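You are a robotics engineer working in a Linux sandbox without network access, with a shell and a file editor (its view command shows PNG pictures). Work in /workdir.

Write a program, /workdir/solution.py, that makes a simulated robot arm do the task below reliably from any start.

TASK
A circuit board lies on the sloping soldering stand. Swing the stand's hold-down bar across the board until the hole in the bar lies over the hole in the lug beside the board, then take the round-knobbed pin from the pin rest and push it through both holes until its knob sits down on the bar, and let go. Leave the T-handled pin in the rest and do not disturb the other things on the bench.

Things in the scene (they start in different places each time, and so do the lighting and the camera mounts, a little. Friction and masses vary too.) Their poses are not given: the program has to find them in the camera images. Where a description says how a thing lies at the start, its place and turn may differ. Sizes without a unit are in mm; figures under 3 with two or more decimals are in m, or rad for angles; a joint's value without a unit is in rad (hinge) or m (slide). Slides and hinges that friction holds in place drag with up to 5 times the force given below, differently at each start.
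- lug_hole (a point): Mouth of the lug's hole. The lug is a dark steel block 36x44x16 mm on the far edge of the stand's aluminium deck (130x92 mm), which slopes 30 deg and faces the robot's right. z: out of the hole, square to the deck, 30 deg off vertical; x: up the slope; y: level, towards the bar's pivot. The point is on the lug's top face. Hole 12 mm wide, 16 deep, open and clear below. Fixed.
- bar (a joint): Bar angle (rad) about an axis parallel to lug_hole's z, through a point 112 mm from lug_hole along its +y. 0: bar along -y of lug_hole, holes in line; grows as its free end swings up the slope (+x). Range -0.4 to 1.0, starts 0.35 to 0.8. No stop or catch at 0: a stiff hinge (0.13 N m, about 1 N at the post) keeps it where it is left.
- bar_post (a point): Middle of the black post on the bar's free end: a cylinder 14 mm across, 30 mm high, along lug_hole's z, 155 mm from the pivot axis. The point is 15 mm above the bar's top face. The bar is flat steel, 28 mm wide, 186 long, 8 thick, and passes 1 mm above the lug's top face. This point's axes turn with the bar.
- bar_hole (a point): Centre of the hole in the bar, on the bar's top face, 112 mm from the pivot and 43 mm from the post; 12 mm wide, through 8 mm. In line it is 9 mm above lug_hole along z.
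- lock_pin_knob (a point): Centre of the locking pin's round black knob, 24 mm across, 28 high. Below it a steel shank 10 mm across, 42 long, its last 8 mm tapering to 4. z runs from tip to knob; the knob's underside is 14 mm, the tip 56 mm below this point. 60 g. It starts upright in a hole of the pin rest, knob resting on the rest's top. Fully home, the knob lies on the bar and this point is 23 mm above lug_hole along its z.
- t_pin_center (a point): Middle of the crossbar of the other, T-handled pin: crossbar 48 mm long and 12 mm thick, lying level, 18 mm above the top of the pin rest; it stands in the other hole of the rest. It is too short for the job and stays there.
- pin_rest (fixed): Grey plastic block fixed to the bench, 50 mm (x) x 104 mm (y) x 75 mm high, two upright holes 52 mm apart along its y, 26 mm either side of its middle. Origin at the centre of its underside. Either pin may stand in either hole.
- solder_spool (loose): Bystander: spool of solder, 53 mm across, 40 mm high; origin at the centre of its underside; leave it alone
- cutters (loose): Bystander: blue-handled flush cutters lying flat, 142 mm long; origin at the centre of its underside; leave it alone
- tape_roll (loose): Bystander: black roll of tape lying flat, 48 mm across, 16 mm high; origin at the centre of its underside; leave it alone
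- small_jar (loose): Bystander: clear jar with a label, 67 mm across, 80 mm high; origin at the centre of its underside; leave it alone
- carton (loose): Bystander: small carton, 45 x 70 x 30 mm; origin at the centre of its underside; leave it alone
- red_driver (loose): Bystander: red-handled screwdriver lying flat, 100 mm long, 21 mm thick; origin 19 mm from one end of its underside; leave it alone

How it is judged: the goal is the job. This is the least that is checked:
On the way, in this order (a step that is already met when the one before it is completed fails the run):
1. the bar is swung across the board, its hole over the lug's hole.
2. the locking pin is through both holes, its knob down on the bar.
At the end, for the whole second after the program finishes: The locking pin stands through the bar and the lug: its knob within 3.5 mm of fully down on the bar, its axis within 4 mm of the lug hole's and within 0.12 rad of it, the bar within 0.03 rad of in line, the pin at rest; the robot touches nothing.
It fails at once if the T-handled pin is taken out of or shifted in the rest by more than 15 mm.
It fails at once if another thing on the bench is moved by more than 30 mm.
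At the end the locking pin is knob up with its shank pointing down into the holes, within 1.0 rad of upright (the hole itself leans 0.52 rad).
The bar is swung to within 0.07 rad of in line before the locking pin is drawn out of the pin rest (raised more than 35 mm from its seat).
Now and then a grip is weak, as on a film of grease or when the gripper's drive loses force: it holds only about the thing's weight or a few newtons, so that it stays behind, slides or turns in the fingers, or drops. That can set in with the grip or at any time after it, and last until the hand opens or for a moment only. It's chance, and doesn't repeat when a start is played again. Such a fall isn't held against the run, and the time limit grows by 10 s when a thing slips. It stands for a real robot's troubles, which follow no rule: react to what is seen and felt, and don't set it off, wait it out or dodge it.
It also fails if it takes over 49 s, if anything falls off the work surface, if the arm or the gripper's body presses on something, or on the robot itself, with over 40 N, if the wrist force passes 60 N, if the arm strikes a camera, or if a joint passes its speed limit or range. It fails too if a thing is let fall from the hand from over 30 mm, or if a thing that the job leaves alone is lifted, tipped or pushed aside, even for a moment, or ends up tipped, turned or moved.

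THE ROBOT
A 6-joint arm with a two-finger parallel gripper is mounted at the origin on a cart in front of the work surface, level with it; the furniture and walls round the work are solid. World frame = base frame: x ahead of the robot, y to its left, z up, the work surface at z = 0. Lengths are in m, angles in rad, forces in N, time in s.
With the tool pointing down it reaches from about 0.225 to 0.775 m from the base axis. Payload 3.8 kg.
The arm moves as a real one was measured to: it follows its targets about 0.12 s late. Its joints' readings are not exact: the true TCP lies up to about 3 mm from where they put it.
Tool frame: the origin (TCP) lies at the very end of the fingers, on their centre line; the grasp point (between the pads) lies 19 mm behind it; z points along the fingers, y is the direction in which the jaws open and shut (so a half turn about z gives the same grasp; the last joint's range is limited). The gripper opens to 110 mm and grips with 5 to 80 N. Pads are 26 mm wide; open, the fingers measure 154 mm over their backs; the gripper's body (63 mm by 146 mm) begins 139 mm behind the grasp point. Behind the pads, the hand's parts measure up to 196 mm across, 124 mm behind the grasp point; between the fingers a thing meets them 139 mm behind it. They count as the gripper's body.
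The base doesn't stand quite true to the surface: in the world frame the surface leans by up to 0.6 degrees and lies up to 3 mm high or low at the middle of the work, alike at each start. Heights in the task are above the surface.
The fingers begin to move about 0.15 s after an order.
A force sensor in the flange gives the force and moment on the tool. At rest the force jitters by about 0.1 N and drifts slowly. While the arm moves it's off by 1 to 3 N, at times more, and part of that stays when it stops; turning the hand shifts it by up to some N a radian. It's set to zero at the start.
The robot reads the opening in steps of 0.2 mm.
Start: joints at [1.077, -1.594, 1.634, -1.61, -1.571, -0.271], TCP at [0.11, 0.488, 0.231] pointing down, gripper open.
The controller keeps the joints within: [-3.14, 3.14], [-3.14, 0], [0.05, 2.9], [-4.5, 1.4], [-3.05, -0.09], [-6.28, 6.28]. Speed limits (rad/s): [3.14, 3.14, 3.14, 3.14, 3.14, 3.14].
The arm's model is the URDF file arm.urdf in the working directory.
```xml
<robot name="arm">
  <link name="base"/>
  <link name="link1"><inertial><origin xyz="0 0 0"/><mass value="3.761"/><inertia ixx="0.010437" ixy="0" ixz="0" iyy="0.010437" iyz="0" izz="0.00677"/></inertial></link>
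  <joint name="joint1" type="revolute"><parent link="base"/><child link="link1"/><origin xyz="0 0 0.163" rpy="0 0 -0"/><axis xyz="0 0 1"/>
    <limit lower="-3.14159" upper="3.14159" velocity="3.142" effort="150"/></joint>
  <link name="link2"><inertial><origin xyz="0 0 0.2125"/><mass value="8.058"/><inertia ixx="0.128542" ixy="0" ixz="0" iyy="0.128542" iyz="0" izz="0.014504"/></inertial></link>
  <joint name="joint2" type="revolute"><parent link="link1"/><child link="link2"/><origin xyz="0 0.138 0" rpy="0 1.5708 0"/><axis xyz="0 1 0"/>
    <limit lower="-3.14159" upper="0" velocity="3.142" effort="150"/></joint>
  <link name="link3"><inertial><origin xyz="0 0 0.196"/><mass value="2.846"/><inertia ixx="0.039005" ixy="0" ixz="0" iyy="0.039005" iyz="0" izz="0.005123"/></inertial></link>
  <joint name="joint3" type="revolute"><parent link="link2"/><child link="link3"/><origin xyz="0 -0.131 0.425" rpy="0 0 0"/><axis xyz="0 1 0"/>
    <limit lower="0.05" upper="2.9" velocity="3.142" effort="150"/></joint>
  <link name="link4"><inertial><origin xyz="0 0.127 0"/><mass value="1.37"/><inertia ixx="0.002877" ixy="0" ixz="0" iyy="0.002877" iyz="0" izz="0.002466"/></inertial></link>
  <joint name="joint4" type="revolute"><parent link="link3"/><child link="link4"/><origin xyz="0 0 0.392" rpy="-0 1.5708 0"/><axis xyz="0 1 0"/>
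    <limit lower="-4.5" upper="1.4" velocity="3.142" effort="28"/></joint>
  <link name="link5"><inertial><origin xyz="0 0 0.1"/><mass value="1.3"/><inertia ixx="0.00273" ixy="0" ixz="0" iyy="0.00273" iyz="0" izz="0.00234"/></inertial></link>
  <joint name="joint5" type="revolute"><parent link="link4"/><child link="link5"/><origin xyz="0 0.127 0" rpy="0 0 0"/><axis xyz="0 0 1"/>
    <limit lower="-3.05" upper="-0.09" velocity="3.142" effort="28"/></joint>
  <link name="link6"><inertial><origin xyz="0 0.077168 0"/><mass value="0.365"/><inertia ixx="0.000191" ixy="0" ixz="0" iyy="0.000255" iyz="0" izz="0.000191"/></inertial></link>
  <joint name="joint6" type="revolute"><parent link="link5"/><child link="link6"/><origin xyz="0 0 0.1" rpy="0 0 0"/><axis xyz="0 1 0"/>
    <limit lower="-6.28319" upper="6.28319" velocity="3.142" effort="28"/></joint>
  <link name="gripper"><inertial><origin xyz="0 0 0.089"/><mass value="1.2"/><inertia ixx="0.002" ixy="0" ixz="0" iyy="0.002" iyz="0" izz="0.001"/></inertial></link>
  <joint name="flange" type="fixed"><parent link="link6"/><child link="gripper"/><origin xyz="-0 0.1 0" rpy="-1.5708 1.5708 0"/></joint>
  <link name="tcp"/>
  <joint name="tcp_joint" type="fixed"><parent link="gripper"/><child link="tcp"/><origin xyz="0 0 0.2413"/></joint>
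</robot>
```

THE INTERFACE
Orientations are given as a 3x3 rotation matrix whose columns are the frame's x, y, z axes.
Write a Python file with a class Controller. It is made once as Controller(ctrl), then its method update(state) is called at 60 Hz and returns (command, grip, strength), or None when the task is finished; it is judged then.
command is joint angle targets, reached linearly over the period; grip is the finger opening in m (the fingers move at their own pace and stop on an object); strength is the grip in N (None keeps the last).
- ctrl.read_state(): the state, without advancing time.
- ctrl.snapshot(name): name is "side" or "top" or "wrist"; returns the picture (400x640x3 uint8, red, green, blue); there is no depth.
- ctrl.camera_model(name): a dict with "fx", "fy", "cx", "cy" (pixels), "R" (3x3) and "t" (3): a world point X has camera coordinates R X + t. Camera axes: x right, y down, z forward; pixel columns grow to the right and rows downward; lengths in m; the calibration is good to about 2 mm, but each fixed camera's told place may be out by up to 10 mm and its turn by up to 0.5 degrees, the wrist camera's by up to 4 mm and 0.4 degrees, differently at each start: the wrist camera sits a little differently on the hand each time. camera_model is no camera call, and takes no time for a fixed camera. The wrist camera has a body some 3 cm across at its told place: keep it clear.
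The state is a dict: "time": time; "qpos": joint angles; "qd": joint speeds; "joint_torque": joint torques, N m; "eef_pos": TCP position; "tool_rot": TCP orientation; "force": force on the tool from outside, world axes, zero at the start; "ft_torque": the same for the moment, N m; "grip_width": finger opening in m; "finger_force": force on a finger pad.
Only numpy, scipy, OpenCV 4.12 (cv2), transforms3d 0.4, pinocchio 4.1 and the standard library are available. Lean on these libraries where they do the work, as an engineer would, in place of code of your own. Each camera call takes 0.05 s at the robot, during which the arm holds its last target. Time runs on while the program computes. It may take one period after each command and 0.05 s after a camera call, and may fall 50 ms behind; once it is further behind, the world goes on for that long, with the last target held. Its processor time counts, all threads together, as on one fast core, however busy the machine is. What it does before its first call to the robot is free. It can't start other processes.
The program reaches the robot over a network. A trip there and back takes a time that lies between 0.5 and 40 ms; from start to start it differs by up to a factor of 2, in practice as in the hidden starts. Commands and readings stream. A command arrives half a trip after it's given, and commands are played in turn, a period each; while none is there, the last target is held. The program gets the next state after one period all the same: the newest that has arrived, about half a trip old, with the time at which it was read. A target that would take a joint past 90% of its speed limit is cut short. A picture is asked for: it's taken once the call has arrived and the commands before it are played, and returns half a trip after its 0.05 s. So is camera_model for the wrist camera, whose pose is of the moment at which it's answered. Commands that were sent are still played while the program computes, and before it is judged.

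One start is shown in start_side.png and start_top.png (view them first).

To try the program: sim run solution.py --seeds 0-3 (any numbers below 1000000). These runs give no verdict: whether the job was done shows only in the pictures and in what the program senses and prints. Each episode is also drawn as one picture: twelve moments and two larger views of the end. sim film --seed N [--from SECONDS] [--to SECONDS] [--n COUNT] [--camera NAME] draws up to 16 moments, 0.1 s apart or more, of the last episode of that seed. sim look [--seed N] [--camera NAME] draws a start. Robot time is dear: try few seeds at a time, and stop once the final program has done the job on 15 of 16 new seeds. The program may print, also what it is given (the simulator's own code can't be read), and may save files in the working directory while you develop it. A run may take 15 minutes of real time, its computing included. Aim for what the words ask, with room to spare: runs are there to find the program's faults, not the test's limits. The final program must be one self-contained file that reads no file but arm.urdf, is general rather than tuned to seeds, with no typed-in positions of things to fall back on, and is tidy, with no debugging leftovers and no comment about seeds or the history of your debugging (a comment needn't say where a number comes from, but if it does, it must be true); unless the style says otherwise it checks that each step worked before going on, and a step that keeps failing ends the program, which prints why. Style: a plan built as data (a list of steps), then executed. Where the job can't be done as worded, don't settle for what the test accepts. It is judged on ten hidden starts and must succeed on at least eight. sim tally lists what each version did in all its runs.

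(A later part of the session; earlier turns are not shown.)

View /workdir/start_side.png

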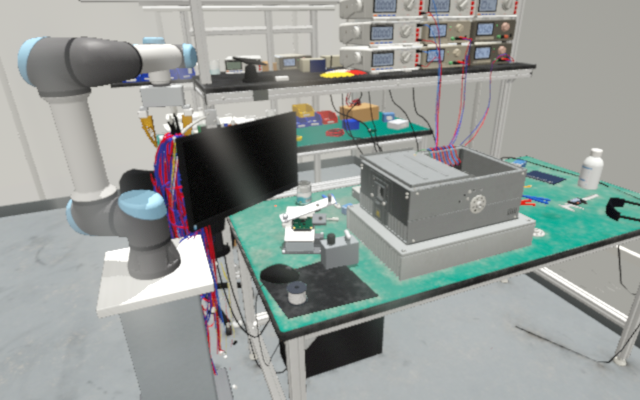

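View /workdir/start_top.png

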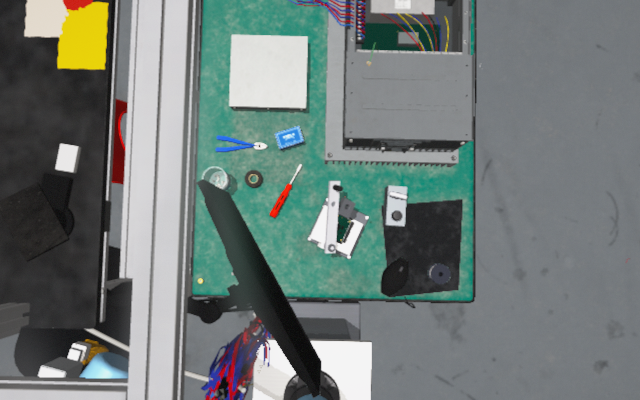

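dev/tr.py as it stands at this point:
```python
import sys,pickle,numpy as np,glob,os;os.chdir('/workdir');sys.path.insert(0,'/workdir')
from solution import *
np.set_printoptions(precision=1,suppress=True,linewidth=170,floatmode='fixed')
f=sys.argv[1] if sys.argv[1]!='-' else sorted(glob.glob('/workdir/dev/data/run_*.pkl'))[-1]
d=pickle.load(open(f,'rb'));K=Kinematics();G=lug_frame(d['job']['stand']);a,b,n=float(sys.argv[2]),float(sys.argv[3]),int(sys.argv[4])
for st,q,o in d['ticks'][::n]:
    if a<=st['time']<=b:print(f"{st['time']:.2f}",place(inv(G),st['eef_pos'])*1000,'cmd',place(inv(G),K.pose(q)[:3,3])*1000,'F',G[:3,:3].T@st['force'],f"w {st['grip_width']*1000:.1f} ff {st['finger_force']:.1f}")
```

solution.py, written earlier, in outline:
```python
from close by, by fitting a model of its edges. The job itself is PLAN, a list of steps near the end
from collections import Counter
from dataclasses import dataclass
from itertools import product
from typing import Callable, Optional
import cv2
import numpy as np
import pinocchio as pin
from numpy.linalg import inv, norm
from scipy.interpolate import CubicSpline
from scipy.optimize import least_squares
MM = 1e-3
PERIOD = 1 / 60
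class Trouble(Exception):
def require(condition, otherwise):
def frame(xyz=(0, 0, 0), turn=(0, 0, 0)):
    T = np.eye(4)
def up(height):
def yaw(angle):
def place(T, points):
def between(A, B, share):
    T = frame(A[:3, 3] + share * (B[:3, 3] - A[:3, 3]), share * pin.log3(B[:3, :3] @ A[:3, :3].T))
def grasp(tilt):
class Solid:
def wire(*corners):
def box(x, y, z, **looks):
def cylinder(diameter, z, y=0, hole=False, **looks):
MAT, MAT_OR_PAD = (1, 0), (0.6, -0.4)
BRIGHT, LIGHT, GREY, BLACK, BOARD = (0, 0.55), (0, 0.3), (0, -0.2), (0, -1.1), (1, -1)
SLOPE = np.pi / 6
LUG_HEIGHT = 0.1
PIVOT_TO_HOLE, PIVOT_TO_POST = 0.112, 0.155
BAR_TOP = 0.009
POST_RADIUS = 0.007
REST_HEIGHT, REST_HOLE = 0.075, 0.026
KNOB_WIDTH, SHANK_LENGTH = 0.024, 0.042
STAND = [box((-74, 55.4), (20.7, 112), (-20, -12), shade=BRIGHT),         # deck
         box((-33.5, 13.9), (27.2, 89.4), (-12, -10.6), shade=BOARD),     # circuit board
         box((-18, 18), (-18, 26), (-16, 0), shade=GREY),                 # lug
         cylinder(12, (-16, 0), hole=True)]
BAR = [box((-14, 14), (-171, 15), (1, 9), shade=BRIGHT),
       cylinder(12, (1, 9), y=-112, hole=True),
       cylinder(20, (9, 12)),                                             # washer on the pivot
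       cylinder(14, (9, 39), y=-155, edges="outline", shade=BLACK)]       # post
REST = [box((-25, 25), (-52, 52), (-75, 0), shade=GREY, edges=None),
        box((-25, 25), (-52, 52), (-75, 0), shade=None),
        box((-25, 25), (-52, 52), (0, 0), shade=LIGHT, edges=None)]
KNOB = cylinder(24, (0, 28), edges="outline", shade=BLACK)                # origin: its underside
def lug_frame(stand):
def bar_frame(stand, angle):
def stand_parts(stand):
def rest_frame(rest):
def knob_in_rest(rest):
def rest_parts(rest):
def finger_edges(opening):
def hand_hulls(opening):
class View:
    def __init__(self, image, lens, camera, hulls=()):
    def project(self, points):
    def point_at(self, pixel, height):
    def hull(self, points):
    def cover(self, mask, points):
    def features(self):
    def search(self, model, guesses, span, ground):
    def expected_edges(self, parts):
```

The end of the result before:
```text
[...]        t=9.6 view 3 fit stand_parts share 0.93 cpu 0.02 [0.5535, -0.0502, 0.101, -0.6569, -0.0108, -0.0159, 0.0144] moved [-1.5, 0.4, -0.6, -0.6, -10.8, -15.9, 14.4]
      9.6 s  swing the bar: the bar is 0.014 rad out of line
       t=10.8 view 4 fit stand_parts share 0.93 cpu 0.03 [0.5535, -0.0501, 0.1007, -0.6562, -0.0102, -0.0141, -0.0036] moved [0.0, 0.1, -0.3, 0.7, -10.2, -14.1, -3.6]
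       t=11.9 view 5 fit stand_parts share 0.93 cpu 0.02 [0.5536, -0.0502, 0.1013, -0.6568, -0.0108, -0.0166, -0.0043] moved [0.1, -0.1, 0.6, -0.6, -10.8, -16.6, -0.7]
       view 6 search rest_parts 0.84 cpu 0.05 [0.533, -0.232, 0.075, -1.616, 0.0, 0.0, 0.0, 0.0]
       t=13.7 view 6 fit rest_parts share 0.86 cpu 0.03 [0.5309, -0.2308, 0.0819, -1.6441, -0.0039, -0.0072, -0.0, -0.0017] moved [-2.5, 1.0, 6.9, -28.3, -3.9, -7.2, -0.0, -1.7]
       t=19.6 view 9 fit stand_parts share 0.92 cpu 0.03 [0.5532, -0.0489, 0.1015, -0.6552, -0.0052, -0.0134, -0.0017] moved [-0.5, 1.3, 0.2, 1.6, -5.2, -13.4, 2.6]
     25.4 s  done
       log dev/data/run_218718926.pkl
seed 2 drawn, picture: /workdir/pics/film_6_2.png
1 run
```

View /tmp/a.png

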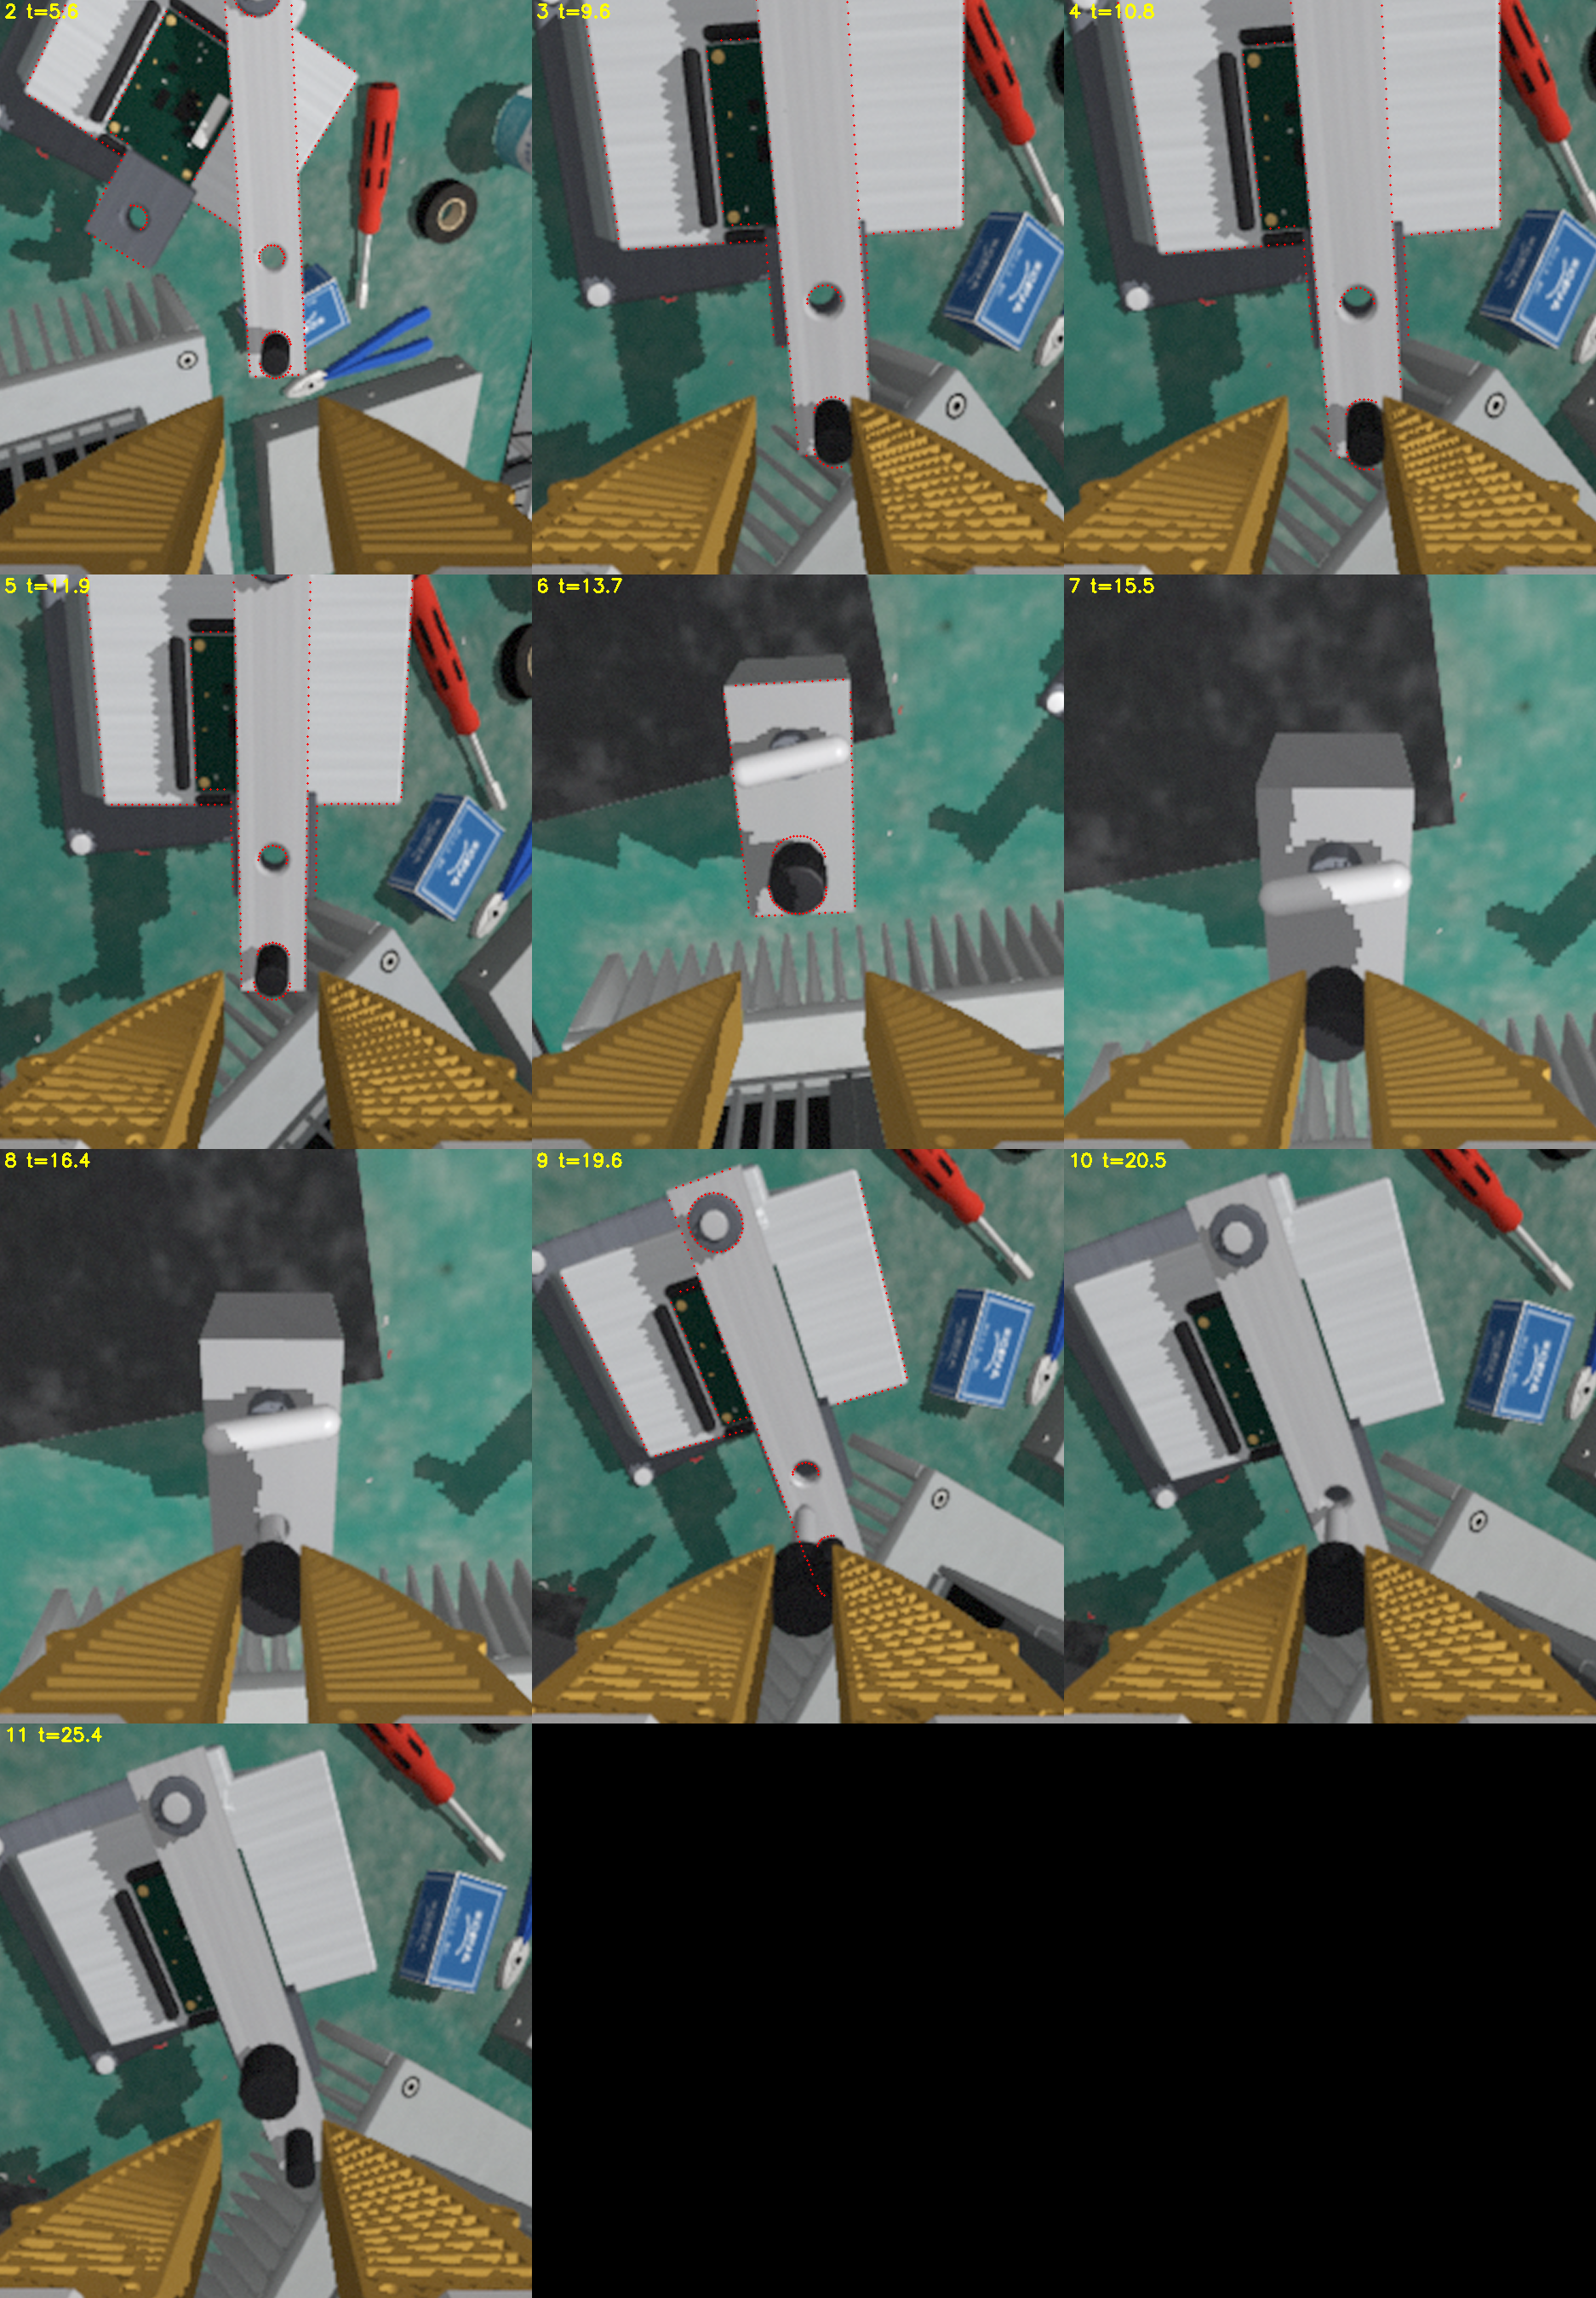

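```bash
cd /workdir; python3 dev/tr.py - 14.4 16.5 8; python3 dev/tr.py - 20.3 25 6; cat > dev/z.py <<'E'
import sys,pickle,numpy as np,glob,os;os.chdir('/workdir');sys.path.insert(0,'/workdir')
from solution import *
d=pickle.load(open(sorted(glob.glob('/workdir/dev/data/run_*.pkl'))[-1],'rb'));J=d['job'];out=[];s=9
for n,v0 in((6,130),(7,190),(8,180),(9,170),(10,170),(11,160)):
    v=d['views'][n];V=View(v['image'],v['lens'],v['camera'],v['hulls'])
    im=(255*(v['image'][:,:,::-1]/255.)**.6).astype(np.uint8);im=cv2.resize(im,None,fx=s,fy=s,interpolation=cv2.INTER_CUBIC)
    T=knob_in_rest(J['rest']*(1,1,1,1,1,1,0,0)) if n==6 else lug_frame(J['stand'])@up(.009) if n==11 else v['pose']@J['held']
    for so in (KNOB,cylinder(10,(-34,0)),cylinder(4,(-42,-41))):
      for u in V.project(place(T,so.corners[::2])):cv2.circle(im,tuple(np.round((u+.5)*s-.5).astype(int)),2,(0,0,255),-1)
    out.append(im[v0*s:(v0+95)*s,283*s:350*s])
cv2.imwrite('/tmp/a.png',np.vstack([np.hstack(out[:3]),np.hstack(out[3:])]))
E
python3 dev/z.py
```

View /tmp/a.png

```text
14.46 [-116.2 -113.5   87.6] cmd [-120.3 -113.3   80.5] F [ 1.5  3.2 -0.4] w 44.0 ff 0.0
14.59 [-120.2 -113.4   80.7] cmd [-124.9 -113.3   72.7] F [2.1 3.8 0.2] w 44.0 ff 0.0
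14.72 [-124.6 -113.3   73.0] cmd [-128.7 -113.2   66.1] F [ 1.5  3.0 -0.2] w 44.0 ff 0.0
14.86 [-128.4 -113.2   66.6] cmd [-130.7 -113.2   62.6] F [ 1.3  3.2 -0.8] w 44.0 ff 0.0
14.99 [-130.4 -113.1   63.0] cmd [-130.8 -113.2   62.4] F [ 0.9  3.2 -0.4] w 44.0 ff 0.0
15.12 [-130.8 -113.2   62.4] cmd [-130.8 -113.2   62.4] F [ 1.5  3.2 -0.4] w 44.0 ff 0.0
15.26 [-130.8 -113.2   62.4] cmd [-130.8 -113.2   62.4] F [ 1.4  3.4 -0.3] w 44.0 ff 0.0
15.39 [-130.8 -113.2   62.4] cmd [-130.8 -113.2   62.4] F [ 1.8  3.3 -0.7] w 21.1 ff 13.3
15.53 [-130.9 -113.2   62.4] cmd [-130.8 -113.2   62.4] F [ 1.5  3.2 -0.3] w 21.1 ff 20.0
15.72 [-130.8 -113.1   62.5] cmd [-129.2 -113.2   65.1] F [ 1.0  2.9 -1.2] w 21.1 ff 20.0
15.85 [-129.2 -113.1   65.2] cmd [-125.6 -113.3   71.4] F [ 1.1  3.5 -1.2] w 21.1 ff 20.0
15.98 [-125.8 -113.2   71.1] cmd [-121.5 -113.3   78.4] F [ 0.5  2.4 -1.3] w 21.1 ff 20.0
16.12 [-121.8 -113.3   77.9] cmd [-118.7 -113.4   83.3] F [ 0.7  3.6 -1.2] w 21.1 ff 20.0
16.25 [-119.1 -113.4   82.6] cmd [-118.3 -113.4   84.0] F [ 0.9  2.6 -0.9] w 21.1 ff 20.0
16.38 [-118.4 -113.4   83.8] cmd [-118.3 -113.4   84.0] F [ 0.7  2.9 -1.2] w 21.1 ff 20.0
20.30 [-0.1  0.1 65.2] cmd [ 0.0  0.0 64.0] F [ 0.5  1.1 -0.2] w 21.1 ff 20.0
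20.40 [-0.1  0.1 64.2] cmd [ 0.0  0.0 64.0] F [ 0.8  1.1 -0.2] w 21.1 ff 20.0
20.50 [-0.0  0.1 63.9] cmd [ 0.0  0.0 64.0] F [ 0.6  1.2 -0.1] w 21.1 ff 20.0
20.66 [-0.0  0.0 63.8] cmd [ 0.0  0.0 62.0] F [0.7 1.1 0.2] w 21.1 ff 20.0
20.76 [-0.0  0.0 62.6] cmd [ 0.0  0.0 60.0] F [1.0 1.3 0.2] w 21.1 ff 20.0
20.86 [-0.1  0.1 60.6] cmd [ 0.0  0.0 58.0] F [0.0 1.0 0.1] w 21.1 ff 20.0
20.96 [-0.1  0.0 58.7] cmd [ 0.0  0.0 56.0] F [0.6 0.5 0.2] w 21.1 ff 20.0
21.06 [-0.1  0.1 56.7] cmd [ 0.0  0.0 54.0] F [ 1.3  1.5 -0.1] w 21.1 ff 20.0
21.16 [-0.0  0.1 54.7] cmd [ 0.0  0.0 52.0] F [ 0.4  1.4 -0.3] w 21.1 ff 20.0
21.26 [-0.1  0.1 52.7] cmd [ 0.0  0.0 50.0] F [ 0.8  2.0 -0.0] w 21.1 ff 20.0
21.36 [-0.1  0.1 50.7] cmd [ 0.0  0.0 48.0] F [0.8 2.0 0.7] w 21.1 ff 20.0
21.46 [-0.1  0.1 48.7] cmd [ 0.0  0.0 46.0] F [0.5 1.7 0.2] w 21.1 ff 20.0
21.56 [-0.1  0.1 46.7] cmd [ 0.0  0.0 44.0] F [0.5 1.9 0.1] w 21.1 ff 20.0
21.66 [-0.1  0.1 44.7] cmd [ 0.0  0.0 42.0] F [0.7 1.9 0.7] w 21.1 ff 20.0
21.76 [-0.1  0.2 42.6] cmd [ 0.0  0.0 40.0] F [0.7 1.6 0.4] w 21.1 ff 20.0
21.86 [-0.1  0.1 40.7] cmd [ 0.0  0.0 38.0] F [0.6 1.2 0.5] w 21.1 ff 20.0
21.96 [-0.1  0.1 38.6] cmd [ 0.0  0.0 36.0] F [0.3 1.4 0.6] w 21.1 ff 20.0
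22.06 [-0.1  0.2 36.6] cmd [ 0.0  0.0 34.0] F [0.7 1.1 0.2] w 21.1 ff 20.0
22.16 [-0.1  0.1 34.6] cmd [ 0.0  0.0 32.0] F [0.5 2.1 0.9] w 21.1 ff 20.0
22.26 [-0.1  0.2 32.6] cmd [ 0.0  0.0 30.0] F [0.5 1.8 0.6] w 21.1 ff 20.0
22.36 [-0.1  0.1 30.6] cmd [ 0.0  0.0 28.0] F [0.9 2.1 0.3] w 21.1 ff 20.0
22.46 [-0.1  0.2 28.6] cmd [ 0.0  0.0 26.0] F [0.3 2.1 0.8] w 21.1 ff 20.0
22.56 [-0.1  0.2 26.6] cmd [ 0.0  0.0 24.0] F [0.5 2.0 0.3] w 21.1 ff 20.0
22.66 [-0.1  0.2 24.6] cmd [ 0.0  0.0 22.0] F [0.4 2.3 0.4] w 21.1 ff 20.0
22.76 [-0.1  0.2 22.7] cmd [ 0.0  0.0 21.2] F [0.4 2.5 0.8] w 21.1 ff 20.0
22.86 [-0.0  0.2 21.5] cmd [ 0.0  0.0 20.4] F [0.9 2.9 0.4] w 21.1 ff 20.0
22.96 [-0.1  0.2 20.5] cmd [ 0.0  0.0 19.6] F [0.5 3.3 0.2] w 21.1 ff 20.0
23.06 [-0.1  0.2 19.7] cmd [ 0.0  0.0 18.8] F [0.7 2.8 0.7] w 21.1 ff 20.0
23.16 [-0.0  0.2 18.9] cmd [ 0.0  0.0 18.0] F [1.0 2.9 1.0] w 21.1 ff 20.0
23.26 [-0.0  0.1 18.3] cmd [ 0.0  0.0 17.4] F [0.6 5.6 6.1] w 21.1 ff 20.0
23.36 [-0.0 -0.2 18.0] cmd [ 0.0  0.0 17.4] F [ 0.5  8.2 11.9] w 21.1 ff 20.0
23.46 [ 0.0 -0.2 17.9] cmd [ 0.0  0.0 17.4] F [ 0.2  8.8 13.2] w 21.1 ff 20.0
23.56 [ 0.1 -0.3 18.0] cmd [ 0.0  0.0 17.4] F [ 0.0  8.7 13.4] w 21.1 ff 20.0
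23.66 [ 0.1 -0.3 17.9] cmd [ 0.0  0.0 17.4] F [-0.1  9.1 13.3] w 21.1 ff 20.0
23.76 [-0.0 -0.3 17.9] cmd [ 0.0  0.0 17.4] F [ 0.2  9.2 13.4] w 21.1 ff 20.0
23.86 [ 0.1 -0.2 17.9] cmd [ 0.0  0.0 17.4] F [ 0.1  9.1 13.4] w 21.1 ff 20.0
23.96 [ 0.1 -0.3 17.9] cmd [ 0.0  0.0 17.4] F [ 0.2  8.8 13.3] w 21.1 ff 20.0
24.06 [ 0.0 -0.3 17.9] cmd [ 0.0  0.0 17.4] F [ 0.1  9.0 13.5] w 21.1 ff 20.0
24.16 [ 0.0 -0.3 17.9] cmd [ 0.0  0.0 17.4] F [ 0.3  9.1 13.5] w 21.1 ff 20.0
24.26 [ 0.0 -0.1 17.5] cmd [ 0.0  0.0 17.4] F [1.0 1.1 0.7] w 33.0 ff 0.0
24.36 [ 0.0 -0.0 17.4] cmd [ 0.0  0.0 17.7] F [1.3 1.3 1.0] w 35.6 ff 0.0
24.46 [-0.0  0.0 17.7] cmd [ 0.0  0.0 22.2] F [1.3 1.0 0.6] w 35.9 ff 0.0
24.56 [-0.1  0.1 20.7] cmd [ 0.0  0.0 30.7] F [1.0 0.3 0.4] w 36.1 ff 0.0
24.66 [-0.1  0.1 27.6] cmd [ 0.0  0.0 41.4] F [ 1.0  0.6 -0.1] w 36.1 ff 0.0
24.76 [-0.1  0.0 37.3] cmd [ 0.0  0.0 52.7] F [ 0.8  1.2 -0.9] w 36.1 ff 0.0
24.86 [ 0.0 -0.1 48.3] cmd [ 0.0  0.0 62.8] F [1.0 1.3 0.4] w 36.1 ff 0.0
24.96 [-0.0 -0.1 58.8] cmd [ 0.0  0.0 70.2] F [ 1.8  1.7 -0.5] w 36.1 ff 0.0
```

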